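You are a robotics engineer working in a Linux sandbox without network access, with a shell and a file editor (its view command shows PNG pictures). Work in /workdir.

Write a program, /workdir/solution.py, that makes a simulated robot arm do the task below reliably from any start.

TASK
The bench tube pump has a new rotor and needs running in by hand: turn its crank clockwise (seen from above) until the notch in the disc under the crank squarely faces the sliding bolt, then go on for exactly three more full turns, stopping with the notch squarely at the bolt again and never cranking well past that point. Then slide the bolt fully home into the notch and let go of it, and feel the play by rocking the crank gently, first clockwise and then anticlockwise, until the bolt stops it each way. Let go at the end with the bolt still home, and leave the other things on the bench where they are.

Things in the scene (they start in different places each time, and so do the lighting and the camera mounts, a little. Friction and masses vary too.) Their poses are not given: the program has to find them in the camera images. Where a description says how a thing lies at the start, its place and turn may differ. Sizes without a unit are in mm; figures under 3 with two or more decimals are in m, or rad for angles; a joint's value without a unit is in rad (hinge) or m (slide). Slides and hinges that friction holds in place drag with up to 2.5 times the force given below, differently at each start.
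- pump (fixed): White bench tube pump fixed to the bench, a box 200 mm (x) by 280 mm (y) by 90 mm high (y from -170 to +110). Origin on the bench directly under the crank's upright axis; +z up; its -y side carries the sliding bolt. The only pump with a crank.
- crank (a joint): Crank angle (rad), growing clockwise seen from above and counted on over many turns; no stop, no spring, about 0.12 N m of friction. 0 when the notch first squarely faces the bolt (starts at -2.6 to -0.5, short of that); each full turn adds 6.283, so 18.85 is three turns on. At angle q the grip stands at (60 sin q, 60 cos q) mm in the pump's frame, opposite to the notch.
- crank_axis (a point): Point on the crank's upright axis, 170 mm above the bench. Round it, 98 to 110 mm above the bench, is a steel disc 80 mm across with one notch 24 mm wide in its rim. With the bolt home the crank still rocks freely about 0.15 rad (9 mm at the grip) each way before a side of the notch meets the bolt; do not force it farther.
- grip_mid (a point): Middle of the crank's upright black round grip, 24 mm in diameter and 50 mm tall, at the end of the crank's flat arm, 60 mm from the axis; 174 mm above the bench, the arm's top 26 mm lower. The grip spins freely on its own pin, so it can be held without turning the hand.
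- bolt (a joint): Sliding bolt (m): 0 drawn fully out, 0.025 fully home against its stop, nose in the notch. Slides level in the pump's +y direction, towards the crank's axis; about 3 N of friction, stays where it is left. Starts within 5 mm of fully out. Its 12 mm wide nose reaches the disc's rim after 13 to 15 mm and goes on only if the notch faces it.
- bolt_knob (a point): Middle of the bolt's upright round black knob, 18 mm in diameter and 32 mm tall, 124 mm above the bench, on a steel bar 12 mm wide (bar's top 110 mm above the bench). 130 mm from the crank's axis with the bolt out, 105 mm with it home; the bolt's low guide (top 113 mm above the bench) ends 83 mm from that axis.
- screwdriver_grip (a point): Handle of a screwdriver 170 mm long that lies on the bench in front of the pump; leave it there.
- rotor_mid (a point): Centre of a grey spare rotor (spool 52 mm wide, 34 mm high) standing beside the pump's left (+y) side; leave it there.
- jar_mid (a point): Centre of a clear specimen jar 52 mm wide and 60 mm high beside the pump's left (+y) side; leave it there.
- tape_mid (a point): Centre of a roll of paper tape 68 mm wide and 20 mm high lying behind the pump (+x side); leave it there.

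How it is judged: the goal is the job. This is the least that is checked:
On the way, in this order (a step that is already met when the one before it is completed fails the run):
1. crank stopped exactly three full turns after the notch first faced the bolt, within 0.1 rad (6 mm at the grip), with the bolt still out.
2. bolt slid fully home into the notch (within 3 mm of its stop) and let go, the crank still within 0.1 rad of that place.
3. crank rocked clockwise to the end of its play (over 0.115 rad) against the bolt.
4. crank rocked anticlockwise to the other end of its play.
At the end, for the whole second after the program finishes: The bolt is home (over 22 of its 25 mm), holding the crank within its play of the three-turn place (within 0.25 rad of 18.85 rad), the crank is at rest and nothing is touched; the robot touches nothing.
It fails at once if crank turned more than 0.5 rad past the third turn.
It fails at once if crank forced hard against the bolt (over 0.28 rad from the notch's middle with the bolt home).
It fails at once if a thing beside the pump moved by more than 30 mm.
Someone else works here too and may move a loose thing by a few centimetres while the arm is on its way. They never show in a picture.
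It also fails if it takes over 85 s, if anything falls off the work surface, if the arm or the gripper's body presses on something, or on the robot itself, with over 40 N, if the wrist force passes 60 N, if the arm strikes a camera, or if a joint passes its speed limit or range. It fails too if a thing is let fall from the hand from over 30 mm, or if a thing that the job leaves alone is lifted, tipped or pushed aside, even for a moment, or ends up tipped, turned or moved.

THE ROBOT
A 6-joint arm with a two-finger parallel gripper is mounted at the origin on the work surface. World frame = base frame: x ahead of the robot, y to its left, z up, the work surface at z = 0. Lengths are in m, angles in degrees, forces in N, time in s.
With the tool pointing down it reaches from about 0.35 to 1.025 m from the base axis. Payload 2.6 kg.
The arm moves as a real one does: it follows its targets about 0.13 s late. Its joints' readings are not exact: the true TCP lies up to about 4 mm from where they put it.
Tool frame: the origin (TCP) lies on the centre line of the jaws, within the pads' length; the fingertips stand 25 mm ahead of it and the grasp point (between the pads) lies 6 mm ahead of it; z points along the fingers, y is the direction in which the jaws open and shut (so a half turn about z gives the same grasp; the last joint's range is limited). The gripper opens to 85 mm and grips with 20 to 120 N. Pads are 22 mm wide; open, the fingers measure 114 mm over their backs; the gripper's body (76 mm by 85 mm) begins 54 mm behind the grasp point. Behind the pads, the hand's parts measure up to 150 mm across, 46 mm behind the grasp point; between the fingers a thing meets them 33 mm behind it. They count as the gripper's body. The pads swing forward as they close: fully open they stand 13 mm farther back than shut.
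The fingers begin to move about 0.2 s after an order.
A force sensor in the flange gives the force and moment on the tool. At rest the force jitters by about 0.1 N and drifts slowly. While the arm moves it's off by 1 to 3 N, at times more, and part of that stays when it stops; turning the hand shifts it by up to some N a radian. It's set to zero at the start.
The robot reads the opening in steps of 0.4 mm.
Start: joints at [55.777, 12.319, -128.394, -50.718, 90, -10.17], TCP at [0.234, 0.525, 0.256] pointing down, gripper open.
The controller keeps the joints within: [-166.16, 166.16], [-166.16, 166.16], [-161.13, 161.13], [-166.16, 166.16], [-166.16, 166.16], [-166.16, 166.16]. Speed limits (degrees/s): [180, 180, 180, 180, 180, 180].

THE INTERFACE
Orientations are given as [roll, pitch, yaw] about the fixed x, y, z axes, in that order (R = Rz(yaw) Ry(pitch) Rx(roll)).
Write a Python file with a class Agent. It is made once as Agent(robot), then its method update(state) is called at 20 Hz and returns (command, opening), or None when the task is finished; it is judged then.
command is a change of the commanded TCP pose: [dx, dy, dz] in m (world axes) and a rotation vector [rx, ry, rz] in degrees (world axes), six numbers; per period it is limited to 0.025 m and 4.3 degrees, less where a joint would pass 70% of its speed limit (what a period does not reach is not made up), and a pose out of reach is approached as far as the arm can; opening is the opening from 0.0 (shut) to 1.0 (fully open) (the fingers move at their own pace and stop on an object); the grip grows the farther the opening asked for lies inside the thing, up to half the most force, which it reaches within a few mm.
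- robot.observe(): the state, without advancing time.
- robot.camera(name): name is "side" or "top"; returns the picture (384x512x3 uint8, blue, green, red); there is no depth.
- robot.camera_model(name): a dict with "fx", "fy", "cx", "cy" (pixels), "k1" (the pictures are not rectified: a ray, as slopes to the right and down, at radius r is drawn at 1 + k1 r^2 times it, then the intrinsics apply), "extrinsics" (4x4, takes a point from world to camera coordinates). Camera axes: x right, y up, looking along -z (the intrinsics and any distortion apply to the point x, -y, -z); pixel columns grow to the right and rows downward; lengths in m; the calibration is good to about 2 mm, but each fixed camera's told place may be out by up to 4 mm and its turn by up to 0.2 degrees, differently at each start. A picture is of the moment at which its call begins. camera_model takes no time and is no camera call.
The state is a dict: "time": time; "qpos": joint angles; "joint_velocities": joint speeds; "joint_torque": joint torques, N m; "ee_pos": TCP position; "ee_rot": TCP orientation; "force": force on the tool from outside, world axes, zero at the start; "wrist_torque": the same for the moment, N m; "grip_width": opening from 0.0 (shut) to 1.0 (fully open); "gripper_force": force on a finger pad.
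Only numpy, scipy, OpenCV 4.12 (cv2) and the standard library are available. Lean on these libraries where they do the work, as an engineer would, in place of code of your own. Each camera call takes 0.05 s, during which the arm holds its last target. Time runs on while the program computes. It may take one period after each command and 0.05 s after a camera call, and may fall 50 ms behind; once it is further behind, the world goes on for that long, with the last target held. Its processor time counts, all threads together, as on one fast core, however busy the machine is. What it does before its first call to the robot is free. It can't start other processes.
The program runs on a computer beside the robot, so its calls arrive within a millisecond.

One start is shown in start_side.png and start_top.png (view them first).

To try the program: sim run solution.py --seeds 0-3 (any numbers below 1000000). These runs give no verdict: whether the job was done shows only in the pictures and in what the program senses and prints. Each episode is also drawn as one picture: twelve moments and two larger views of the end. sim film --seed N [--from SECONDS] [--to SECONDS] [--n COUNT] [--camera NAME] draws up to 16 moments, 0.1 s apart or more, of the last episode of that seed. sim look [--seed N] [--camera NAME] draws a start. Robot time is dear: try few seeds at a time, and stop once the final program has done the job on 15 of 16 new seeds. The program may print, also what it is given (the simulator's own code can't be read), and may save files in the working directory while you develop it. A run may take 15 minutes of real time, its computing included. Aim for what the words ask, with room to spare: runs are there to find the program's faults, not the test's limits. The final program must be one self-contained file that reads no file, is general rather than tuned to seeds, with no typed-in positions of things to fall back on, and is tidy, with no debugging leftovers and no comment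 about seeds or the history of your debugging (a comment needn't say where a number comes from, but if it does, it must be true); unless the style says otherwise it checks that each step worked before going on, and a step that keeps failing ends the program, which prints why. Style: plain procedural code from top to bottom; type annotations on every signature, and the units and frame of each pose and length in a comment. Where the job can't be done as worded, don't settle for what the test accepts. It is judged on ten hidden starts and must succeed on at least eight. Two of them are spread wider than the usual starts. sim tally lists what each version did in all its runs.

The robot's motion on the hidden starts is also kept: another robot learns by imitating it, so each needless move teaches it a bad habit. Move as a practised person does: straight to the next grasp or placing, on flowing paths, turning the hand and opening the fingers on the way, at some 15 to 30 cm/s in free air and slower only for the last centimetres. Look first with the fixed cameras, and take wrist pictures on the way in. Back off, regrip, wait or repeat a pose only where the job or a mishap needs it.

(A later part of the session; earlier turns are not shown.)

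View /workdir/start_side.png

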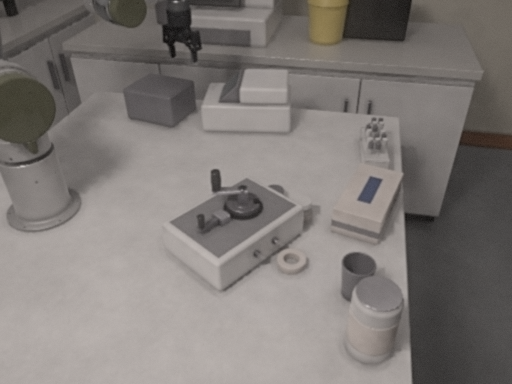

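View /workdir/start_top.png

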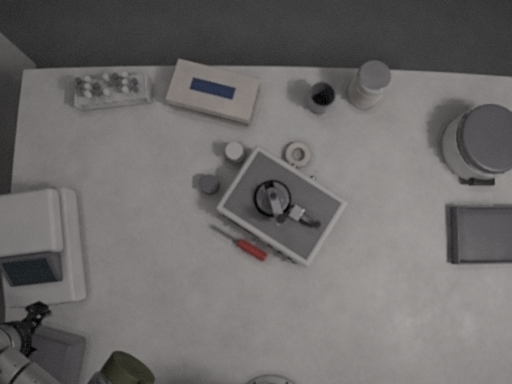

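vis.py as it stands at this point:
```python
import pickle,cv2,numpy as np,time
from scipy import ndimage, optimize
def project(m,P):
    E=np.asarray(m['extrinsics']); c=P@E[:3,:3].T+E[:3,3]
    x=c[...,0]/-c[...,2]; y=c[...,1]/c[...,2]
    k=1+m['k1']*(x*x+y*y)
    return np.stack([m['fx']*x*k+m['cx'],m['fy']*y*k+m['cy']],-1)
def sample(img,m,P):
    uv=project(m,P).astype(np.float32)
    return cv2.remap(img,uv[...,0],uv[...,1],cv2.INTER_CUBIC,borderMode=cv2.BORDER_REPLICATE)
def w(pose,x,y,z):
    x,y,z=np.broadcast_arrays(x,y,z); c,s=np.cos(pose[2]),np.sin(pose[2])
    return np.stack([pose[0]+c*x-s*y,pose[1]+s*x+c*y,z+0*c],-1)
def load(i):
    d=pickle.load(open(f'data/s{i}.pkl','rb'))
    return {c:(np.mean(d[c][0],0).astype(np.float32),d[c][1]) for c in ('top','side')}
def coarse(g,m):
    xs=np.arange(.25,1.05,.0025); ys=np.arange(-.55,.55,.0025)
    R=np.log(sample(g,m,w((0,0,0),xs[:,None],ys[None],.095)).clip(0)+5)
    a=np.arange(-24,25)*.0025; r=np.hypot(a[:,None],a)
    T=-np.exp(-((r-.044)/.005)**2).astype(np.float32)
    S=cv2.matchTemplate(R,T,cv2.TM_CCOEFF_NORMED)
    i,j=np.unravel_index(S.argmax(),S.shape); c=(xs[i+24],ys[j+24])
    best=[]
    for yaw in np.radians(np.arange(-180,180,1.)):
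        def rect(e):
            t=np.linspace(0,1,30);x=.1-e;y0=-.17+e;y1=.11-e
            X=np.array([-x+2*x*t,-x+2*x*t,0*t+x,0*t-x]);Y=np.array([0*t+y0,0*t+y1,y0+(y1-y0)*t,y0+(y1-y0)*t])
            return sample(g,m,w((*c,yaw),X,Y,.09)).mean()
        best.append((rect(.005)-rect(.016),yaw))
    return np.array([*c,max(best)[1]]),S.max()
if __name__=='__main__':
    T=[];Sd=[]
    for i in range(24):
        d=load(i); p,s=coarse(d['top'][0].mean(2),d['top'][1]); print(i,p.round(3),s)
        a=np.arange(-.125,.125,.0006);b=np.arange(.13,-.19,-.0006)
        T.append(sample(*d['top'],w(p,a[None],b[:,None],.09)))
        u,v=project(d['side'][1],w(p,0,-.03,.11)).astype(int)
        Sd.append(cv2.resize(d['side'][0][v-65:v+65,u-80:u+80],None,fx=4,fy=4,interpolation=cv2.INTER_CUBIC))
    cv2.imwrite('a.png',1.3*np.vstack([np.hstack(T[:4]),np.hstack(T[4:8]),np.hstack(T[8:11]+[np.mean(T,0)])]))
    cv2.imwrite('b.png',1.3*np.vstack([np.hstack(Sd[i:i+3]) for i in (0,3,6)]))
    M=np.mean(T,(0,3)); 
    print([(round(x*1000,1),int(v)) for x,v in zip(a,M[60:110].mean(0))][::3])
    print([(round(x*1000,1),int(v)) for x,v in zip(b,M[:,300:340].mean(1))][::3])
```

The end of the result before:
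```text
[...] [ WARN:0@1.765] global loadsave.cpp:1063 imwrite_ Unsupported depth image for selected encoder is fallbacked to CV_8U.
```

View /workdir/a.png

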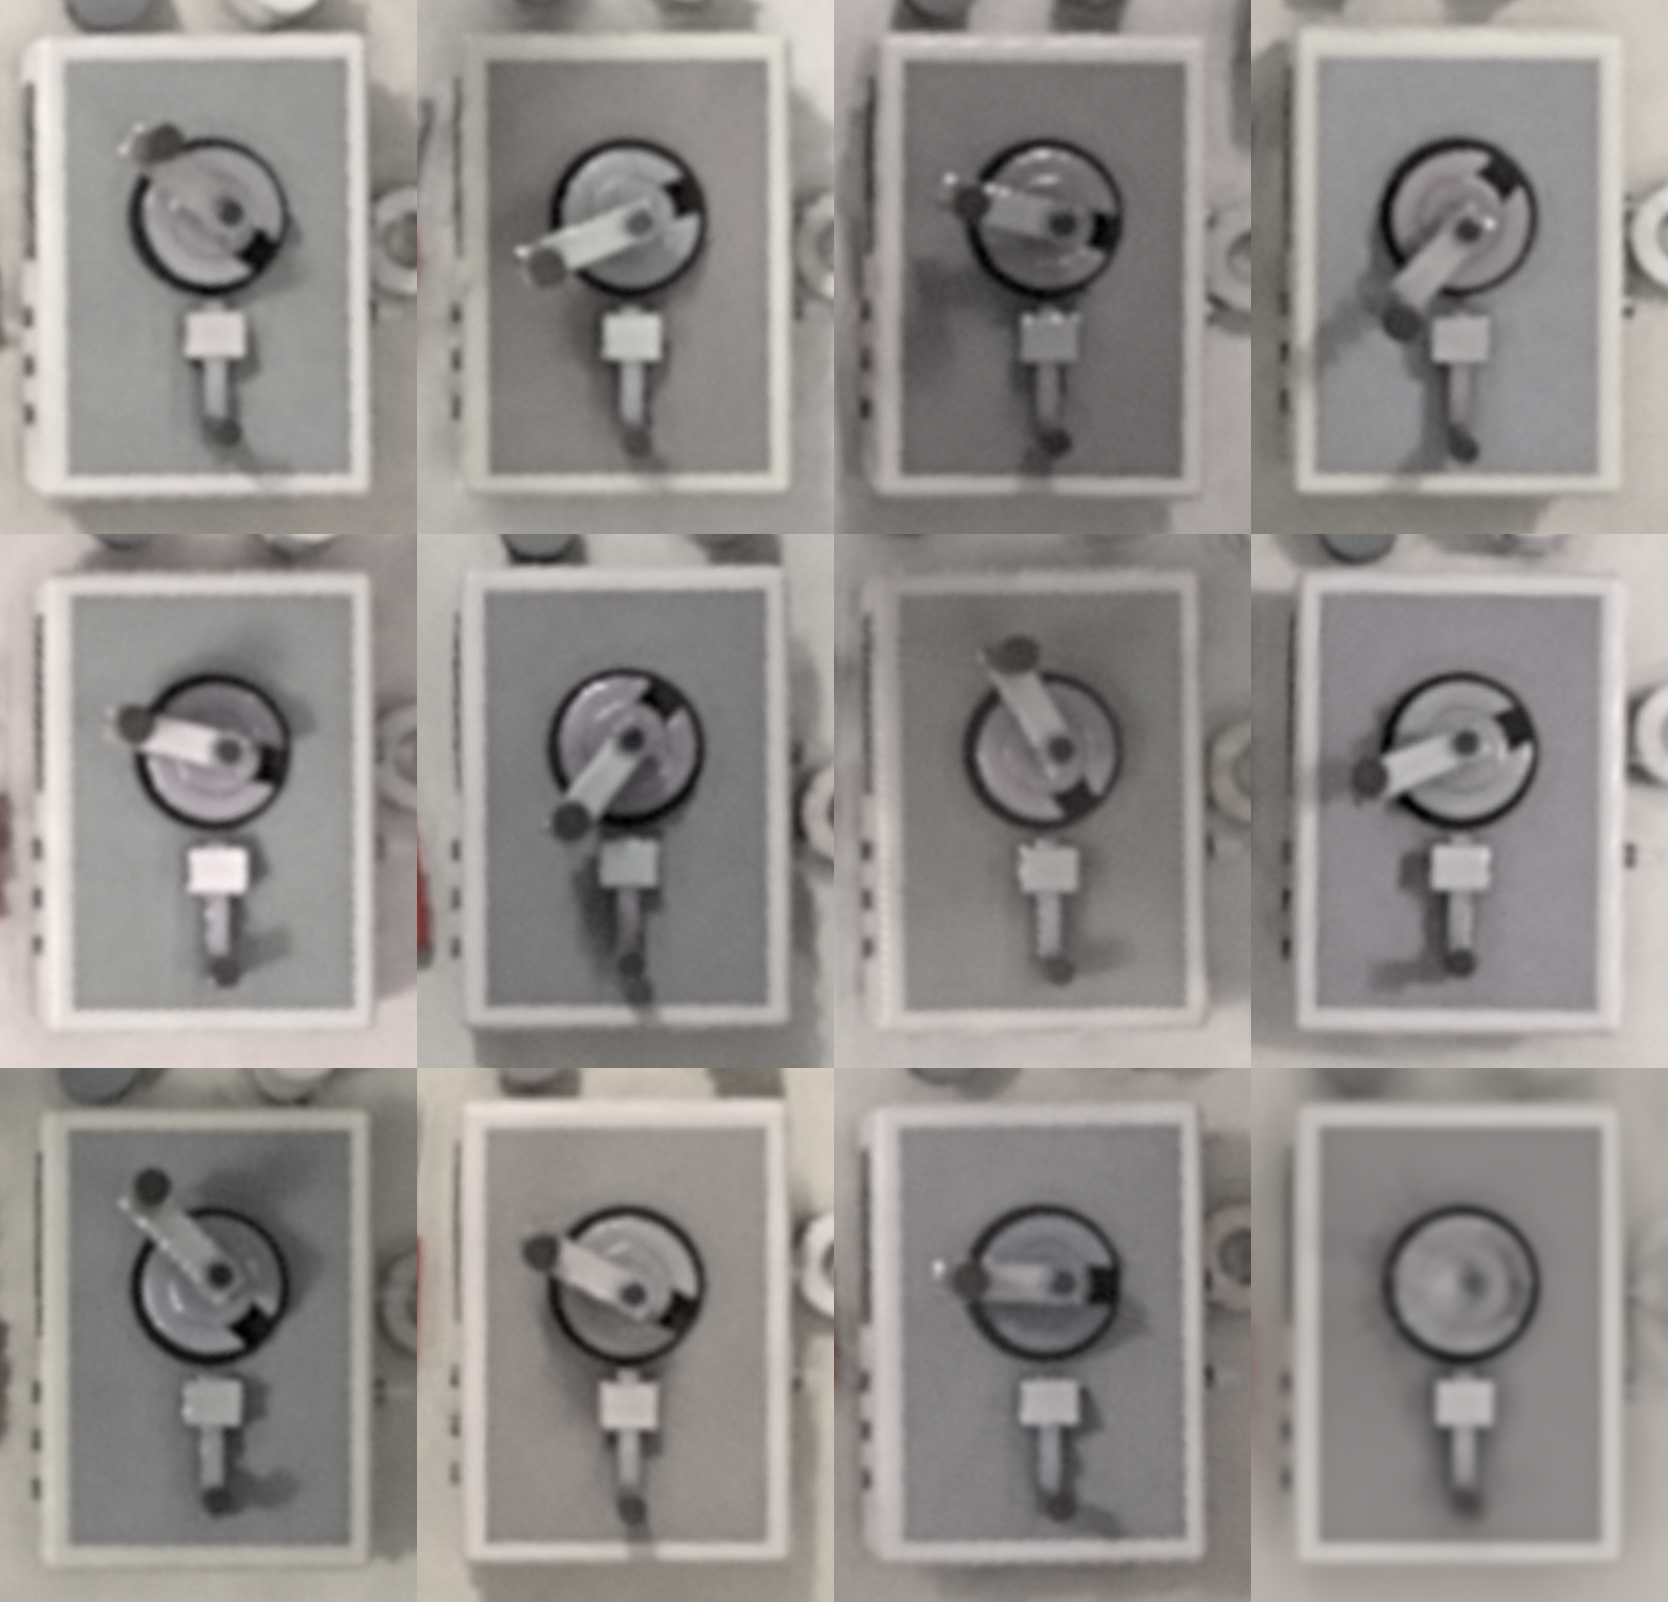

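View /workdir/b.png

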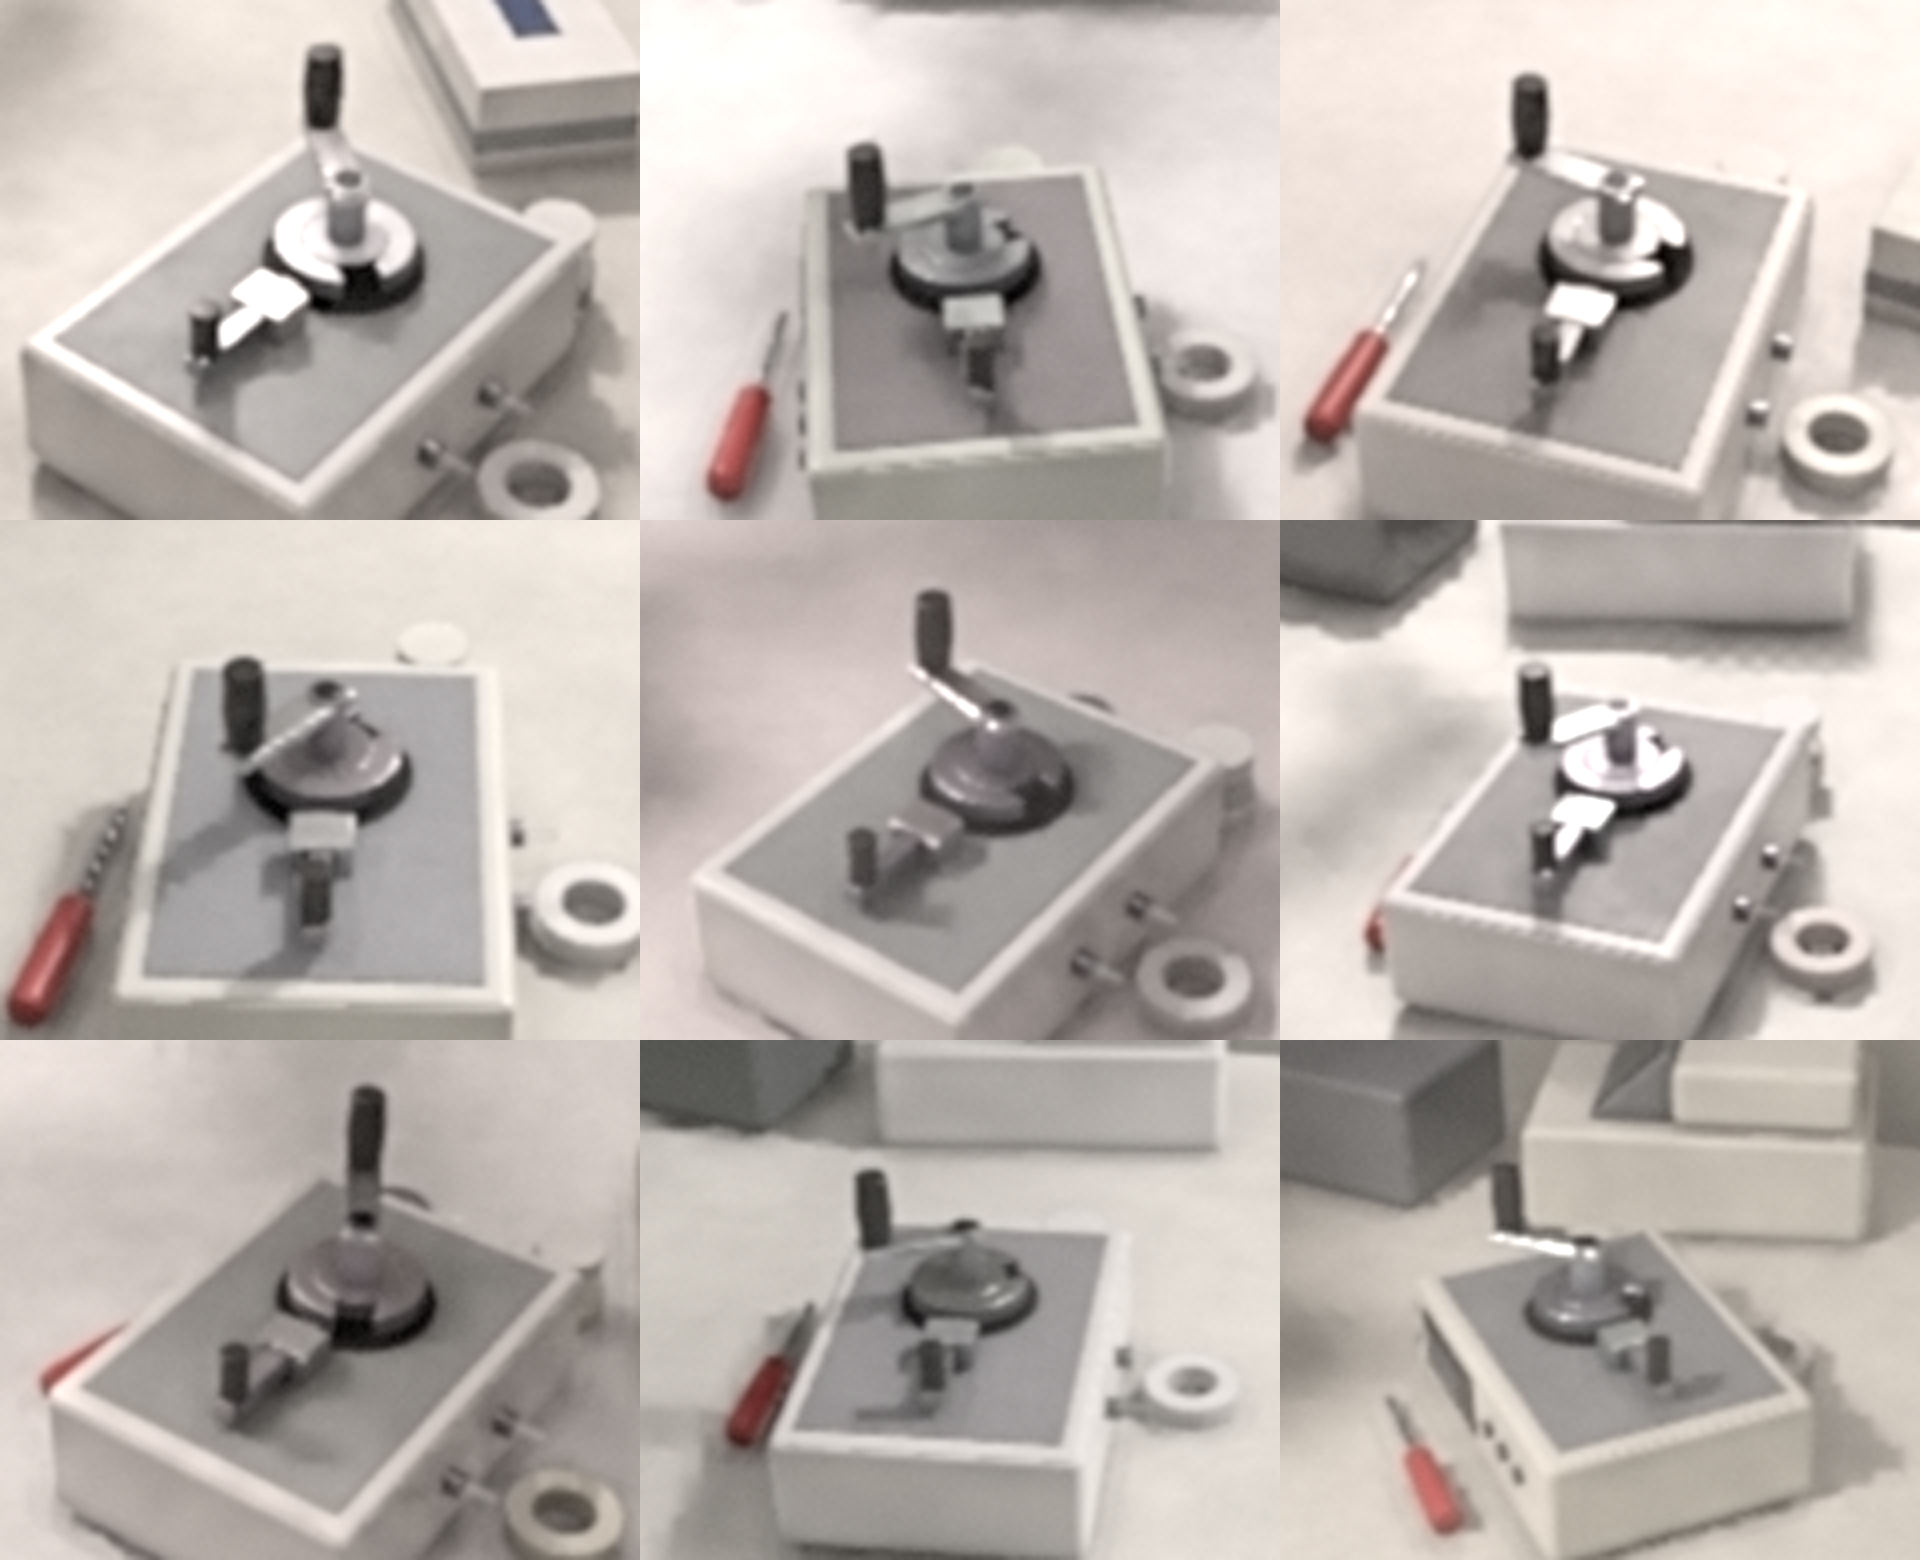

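```bash
cd /workdir; cat > p1.py <<'E'
"""Run in the tube pump: crank three turns, shoot the bolt, feel the play.

Frames: "world" is the robot's base frame. "pump" has its origin on the bench under
the crank's axis, z up and the bolt on its -y side. A pump pose is (x m, y m, yaw rad)
in the world. Crank angles are in rad, clockwise from above, 0 with the notch at the bolt.
"""
from collections.abc import Generator
from dataclasses import dataclass
from typing import Any

import cv2
import numpy as np
from scipy.interpolate import BSpline
from scipy.optimize import least_squares
from scipy.spatial.transform import Rotation

cv2.setNumThreads(1)

# The pump: lengths in m, pump frame.
PANEL_X, PANEL_Y, PANEL_Z = (-0.085, 0.085), (-0.155, 0.095), 0.091  # grey top panel
RING_RADIUS, RING_Z = 0.044, 0.095  # black ring that shows round the disc
NOTCH_RADIUS, NOTCH_Z = 0.032, 0.106  # middle of the notch
CRANK_RADIUS = 0.060
GRIP_RADIUS, GRIP_Z = 0.012, (0.149, 0.199)
KNOB_RADIUS, KNOB_Z = 0.009, (0.110, 0.140)
KNOB_OUT_Y, BOLT_TRAVEL = -0.130, 0.025
GOAL_ANGLE = 6 * np.pi  # rad


class StepFailed(Exception):
    """A step did not work; the message says why."""


@dataclass
class View:
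    """One camera's picture and where that camera sees the pump."""
    image: np.ndarray  # log brightness
    model: dict[str, Any]
    pump: np.ndarray  # pump pose (m, m, rad; world), with this camera's mounting error


# ---------------------------------------------------------------- seeing

def to_world(pump: np.ndarray, x: Any, y: Any, z: Any) -> np.ndarray:
    """Points (m, world) from broadcastable coordinates (m, pump frame)."""
    x, y, z, yaw = np.broadcast_arrays(x, y, z, pump[2])
    cos, sin = np.cos(yaw), np.sin(yaw)
    return np.stack([pump[0] + cos * x - sin * y, pump[1] + sin * x + cos * y, z], -1)


def take_picture(robot: Any, name: str) -> np.ndarray:
    """Log brightness, so that a difference is a contrast whatever the lighting."""
    return np.log(cv2.cvtColor(robot.camera(name), cv2.COLOR_BGR2GRAY).astype(np.float32) + 5)


def sample(image: np.ndarray, model: dict[str, Any], points: np.ndarray) -> np.ndarray:
    """The image's values where the points (..., 3; m, world) are drawn."""
    extrinsics = np.asarray(model["extrinsics"])
    seen = points @ extrinsics[:3, :3].T + extrinsics[:3, 3]  # m, camera frame
    right, down = -seen[..., 0] / seen[..., 2], seen[..., 1] / seen[..., 2]
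    bend = 1 + model["k1"] * (right ** 2 + down ** 2)
    column = np.float32(model["fx"] * right * bend + model["cx"]).reshape(len(points), -1)
    row = np.float32(model["fy"] * down * bend + model["cy"]).reshape(len(points), -1)
    values = cv2.remap(image, column, row, cv2.INTER_CUBIC, borderMode=cv2.BORDER_REPLICATE)
    return values.reshape(points.shape[:-1])


def panel_outline() -> tuple[np.ndarray, np.ndarray]:
    """Points (m, pump frame, xy) along the panel's edges, and their outward normals."""
    xs = np.linspace(*PANEL_X, 20)[1:-1]
    ys = np.linspace(*PANEL_Y, 28)[1:-1]
    rows = [(x, y, sign, 0) for x, sign in zip(PANEL_X, (-1, 1)) for y in ys]
    rows += [(x, y, 0, sign) for y, sign in zip(PANEL_Y, (-1, 1)) for x in xs]
    outline = np.array(rows)
    return outline[:, :2], outline[:, 2:]


def find_pump(image: np.ndarray, model: dict[str, Any]) -> np.ndarray:
    """Rough pump pose (world): the dark ring that has the white-rimmed panel round it."""
    cell, half = 0.003, 20  # m per cell of the bench map; cells to the template's edge
    xs, ys = np.arange(0.15, 1.05, cell), np.arange(-0.65, 0.65, cell)  # m, world
    bench = sample(image, model, to_world(np.zeros(3), xs[:, None], ys, RING_Z))
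    span = np.arange(-half, half + 1) * cell
    ring = -np.exp(-((np.hypot(span[:, None], span) - RING_RADIUS) / 0.005) ** 2)
    match = cv2.matchTemplate(bench, np.float32(ring), cv2.TM_CCOEFF_NORMED)

    edge, normal = panel_outline()
    across = np.stack([edge + 0.005 * normal, edge - 0.005 * normal])  # m, pump frame
    yaws = np.radians(np.arange(-180.0, 180.0, 2.0))
    turned = to_world([0, 0, yaws[:, None, None]], across[..., 0], across[..., 1], PANEL_Z)
    candidates = []
    for _ in range(4):
        _, likeness, _, (j, i) = cv2.minMaxLoc(match)
        cv2.circle(match, (j, i), half // 2, -1, cv2.FILLED)
        x, y = xs[i + half], ys[j + half]  # m, world
        values = sample(image, model, turned + [x, y, 0])
        rim = np.clip((values[:, 0] - values[:, 1]) / 0.3, -1, 1).mean(1)
        candidates.append((likeness + rim.max(), x, y, yaws[rim.argmax()]))
    return np.array(max(candidates)[1:])


def fit_panel(image: np.ndarray, model: dict[str, Any], pump: np.ndarray) -> np.ndarray:
    """The pump pose (world) refined on the edge between the grey panel and its white rim."""
    edge, normal = panel_outline()
    for reach in (0.018, 0.005):  # m searched to each side of the edge
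        offsets = np.arange(-reach - 0.002, reach + 0.002, 0.00025)  # m, outwards
        lines = edge[:, None] + offsets[:, None] * normal[:, None]  # m, pump frame
        points = to_world(pump, lines[..., 0], lines[..., 1], PANEL_Z)  # m, world
        values = np.exp(sample(image, model, points))
        rise = (values[:, 16:] - values[:, :-16]) / np.median(values)
        found = points[np.arange(len(edge)), rise.argmax(1) + 8]  # m, world
        outward = to_world([0, 0, pump[2]], *normal.T, 0)

        def gaps(pose: np.ndarray) -> np.ndarray:
            return ((to_world(pose, *edge.T, PANEL_Z) - found) * outward).sum(1)  # m

        pump = least_squares(gaps, pump, loss="cauchy", f_scale=reach / 6, x_scale=[1, 1, 10]).x
    if np.mean((np.abs(gaps(pump)) < 0.002) & (rise.max(1) > 0.04)) < 0.5:
        raise StepFailed("the pump's panel is not clear in the pictures")
    return pump


def post_contrast(view: View, x: np.ndarray, y: np.ndarray, radius: float,
                  heights: tuple[float, float]) -> np.ndarray:
    """How well a dark upright post shows at each place x, y (all lengths m, pump frame)."""
    feet = to_world(view.pump, x, y, 0)  # m, world
    sight = feet.mean(0) - np.linalg.inv(view.model["extrinsics"])[:3, 3]  # m, world
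    # The outline: the far half of the top, the near half of the foot and the two flanks.
    arc, flank = np.linspace(-np.pi / 2, np.pi / 2, 10), np.linspace(*heights, 6)
    bearing = np.arctan2(sight[1], sight[0]) + np.r_[arc, arc + np.pi, np.repeat(arc[[0, -1]], 6)]
    z = np.r_[np.repeat(heights[::-1], 10), flank, flank]
    outside, inside = (
        sample(view.image, view.model,
               feet[:, None] + np.c_[r * np.cos(bearing), r * np.sin(bearing), z])
        for r in (radius + 0.0025, radius - 0.0035))
    return np.tanh((outside - inside) / 0.6).mean(1)


def read_crank(top: View, side: View) -> float:
    """The crank's angle (rad, within half a turn of -pi/2), from its grip and its notch."""
    angles = np.arange(-1.5 * np.pi, 0.5 * np.pi, 0.01)
    x, y = CRANK_RADIUS * np.sin(angles), CRANK_RADIUS * np.cos(angles)  # m, pump frame
    grip = sum(post_contrast(view, x, y, GRIP_RADIUS, GRIP_Z) for view in (top, side))
    around = angles[:, None] + np.pi + np.array([-0.55, 0.55, -0.25, 0.0, 0.25])
    disc = sample(top.image, top.model, to_world(
        top.pump, NOTCH_RADIUS * np.sin(around), NOTCH_RADIUS * np.cos(around), NOTCH_Z))
    score = grip + 0.5 * np.tanh(disc[:, :2].mean(1) - disc[:, 2:].mean(1))
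    print('crank score',score.max().round(2), score[abs(angles-angles[score.argmax()])>.4].max().round(2)) #DBG
    if score.max() < 0.6:
        raise StepFailed("the crank is not clear in the pictures")
    return float(angles[score.argmax()])


def read_bolt(views: list[View]) -> float:
    """How far the bolt is in (m along the pump's +y), from its knob."""
    slides = np.arange(-0.004, BOLT_TRAVEL + 0.004, 0.00025)
    score = sum(post_contrast(view, 0 * slides, KNOB_OUT_Y + slides, KNOB_RADIUS, KNOB_Z)
                for view in views)
    return float(slides[score.argmax()])


def look(robot: Any) -> tuple[View, View]:
    """The top and the side view, each with the pump fitted in it."""
    top, side = take_picture(robot, "top"), take_picture(robot, "side")
    top_model, side_model = robot.camera_model("top"), robot.camera_model("side")
    pump = fit_panel(top, top_model, find_pump(top, top_model))
    return View(top, top_model, pump), View(side, side_model, fit_panel(side, side_model, pump))

E
cat > tv.py <<'E'
import pickle,numpy as np,time,sys,glob
import p1 as S
class R:
    def __init__(s,i,k): s.d=pickle.load(open(f'data/s{i}.pkl','rb'));s.k=k
    def camera(s,n): return s.d[n][0][s.k]
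    def camera_model(s,n): return s.d[n][1]
np.set_printoptions(suppress=True)
for i in range(len(glob.glob('data/s*.pkl'))):
    r=R(i,0);t=time.process_time()
    a,b=S.look(r); q=S.read_crank(a,b); s=S.read_bolt([a,b]);t=time.process_time()-t
    an=q+np.arange(-.5,.5,.005)
    qs=[an[S.post_contrast(v,.06*np.sin(an),.06*np.cos(an),.012,S.GRIP_Z).argmax()]-q for v in (a,b)]
    print(i,a.pump.round(3),((b.pump-a.pump)*1000).round(1),round(q,2),np.round(qs,3),np.round([1000*S.read_bolt(v) for v in ([a,b],[a],[b])],1),round(t,2))
E
python3 tv.py | paste - -
```

```text
crank score 1.64 0.17	0 [ 0.669 -0.039 -0.427] [-4.3 -1.7 -0.5] -0.89 [0.   0.01] [5.3 3.8 6. ] 0.03
crank score 1.62 0.26	1 [0.539 0.033 0.336] [  5.5 -10.8  -5.5] -1.97 [-0.01   0.005] [1.5 0.3 3.3] 0.03
crank score 1.63 0.26	2 [ 0.623 -0.011 -0.076] [-1.8 -0.1  2.7] -1.37 [0.    0.015] [4.  3.8 4.5] 0.03
crank score 1.68 0.25	3 [ 0.573 -0.085  0.224] [ 1.6 -0.9 -4.6] -2.4 [0.01 0.  ] [1.5 1.3 2.5] 0.03
crank score 1.6 0.27	4 [ 0.577 -0.026 -0.344] [ 1.  -1.6  3.5] -1.3 [ 0.01 -0.01] [2.3 2.3 2. ] 0.03
crank score 1.79 0.23	5 [ 0.49   0.149 -0.118] [-1.6 -0.3  7.2] -2.49 [-0.005  0.03 ] [2.  0.8 4. ] 0.03
crank score 1.62 0.19	6 [ 0.644 -0.024 -0.317] [ 2.8  2.2 -5.1] -0.52 [ 0.   -0.01] [2.8 2.3 3. ] 0.03
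crank score 1.73 0.18	7 [0.467 0.147 0.092] [-1.9  1.   3.6] -1.95 [-0.01  -0.035] [4.3 4.  5.3] 0.03
crank score 1.6 0.31	8 [0.434 0.242 0.698] [-0.2 -6.3  5.4] -0.75 [-0.01   0.035] [2.  1.5 2.8] 0.03
crank score 1.38 0.25	9 [ 0.495 -0.065  0.017] [-8.  -1.6  8.3] -1.09 [-0.005  0.01 ] [5.8 3.5 7.3] 0.03
crank score 1.19 0.24	10 [ 0.655 -0.049 -0.373] [-1.9  7.4  4.8] -1.53 [-0.055  0.02 ] [0.5 0.8 0.3] 0.03
crank score 1.42 0.21	11 [ 0.611 -0.034 -0.921] [ 4.4  1.5 -4.3] -2.28 [0.01 0.  ] [4.8 5.8 4. ] 0.03
crank score 1.95 0.17	12 [ 0.489  0.053 -0.203] [-6.2 -1.5  6.6] -1.87 [ 0.   -0.01] [1.  0.  1.5] 0.03
crank score 1.25 0.23	13 [0.484 0.22  0.154] [-6.1  0.8  0.9] -2.41 [0.005 0.02 ] [4.5 4.5 4. ] 0.03
crank score 1.34 0.25	14 [ 0.627 -0.074 -0.214] [ 1.  -7.1 -0.2] -1.27 [0.145 0.01 ] [2.8 2.8 2.8] 0.03
crank score 1.52 0.18	15 [ 0.527  0.098 -0.476] [ 0.4 -2.9 -1.6] -1.39 [ 0.04 -0.02] [0.8 0.  1.5] 0.03
crank score 1.87 0.25	16 [ 0.488 -0.062 -0.502] [ 1.6 -1.8  5.9] -1.29 [ 0.005 -0.01 ] [ 0.   0.  -0.2] 0.03
crank score 1.45 0.29	17 [ 0.606 -0.028 -0.002] [ 3.  -6.1  0.8] -2.15 [-0.005  0.04 ] [0.8 0.5 3. ] 0.03
crank score 1.65 0.5	18 [ 0.59   0.132 -0.54 ] [-1.4  5.7  3.7] -0.56 [ 0.015 -0.005] [2.3 1.  2.3] 0.03
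crank score 1.71 0.26	19 [ 0.544  0.06  -0.339] [-1.9 -5.1 -0. ] -1.94 [-0.01  0.  ] [3.8 3.8 3.3] 0.03
crank score 1.65 0.26	20 [ 0.591 -0.031 -0.06 ] [ 1.2 -3.6  5.4] -1.75 [0.02  0.005] [ 0.5 -1.   1.8] 0.03
crank score 1.7 0.19	21 [ 0.613  0.01  -0.658] [-4.4 -9.  -0.9] -1.28 [-0.005  0.   ] [4.5 3.5 5. ] 0.03
crank score 1.61 0.23	22 [ 0.548  0.021 -0.177] [-2.2  2.8  2.8] -1.64 [ 0.   -0.01] [4.8 4.  5.8] 0.03
crank score 1.68 0.21	23 [ 0.625  0.054 -0.239] [-5.3 -1.1  4.9] -1.22 [ 0.    -0.015] [4.5 4.  5.3] 0.03
```

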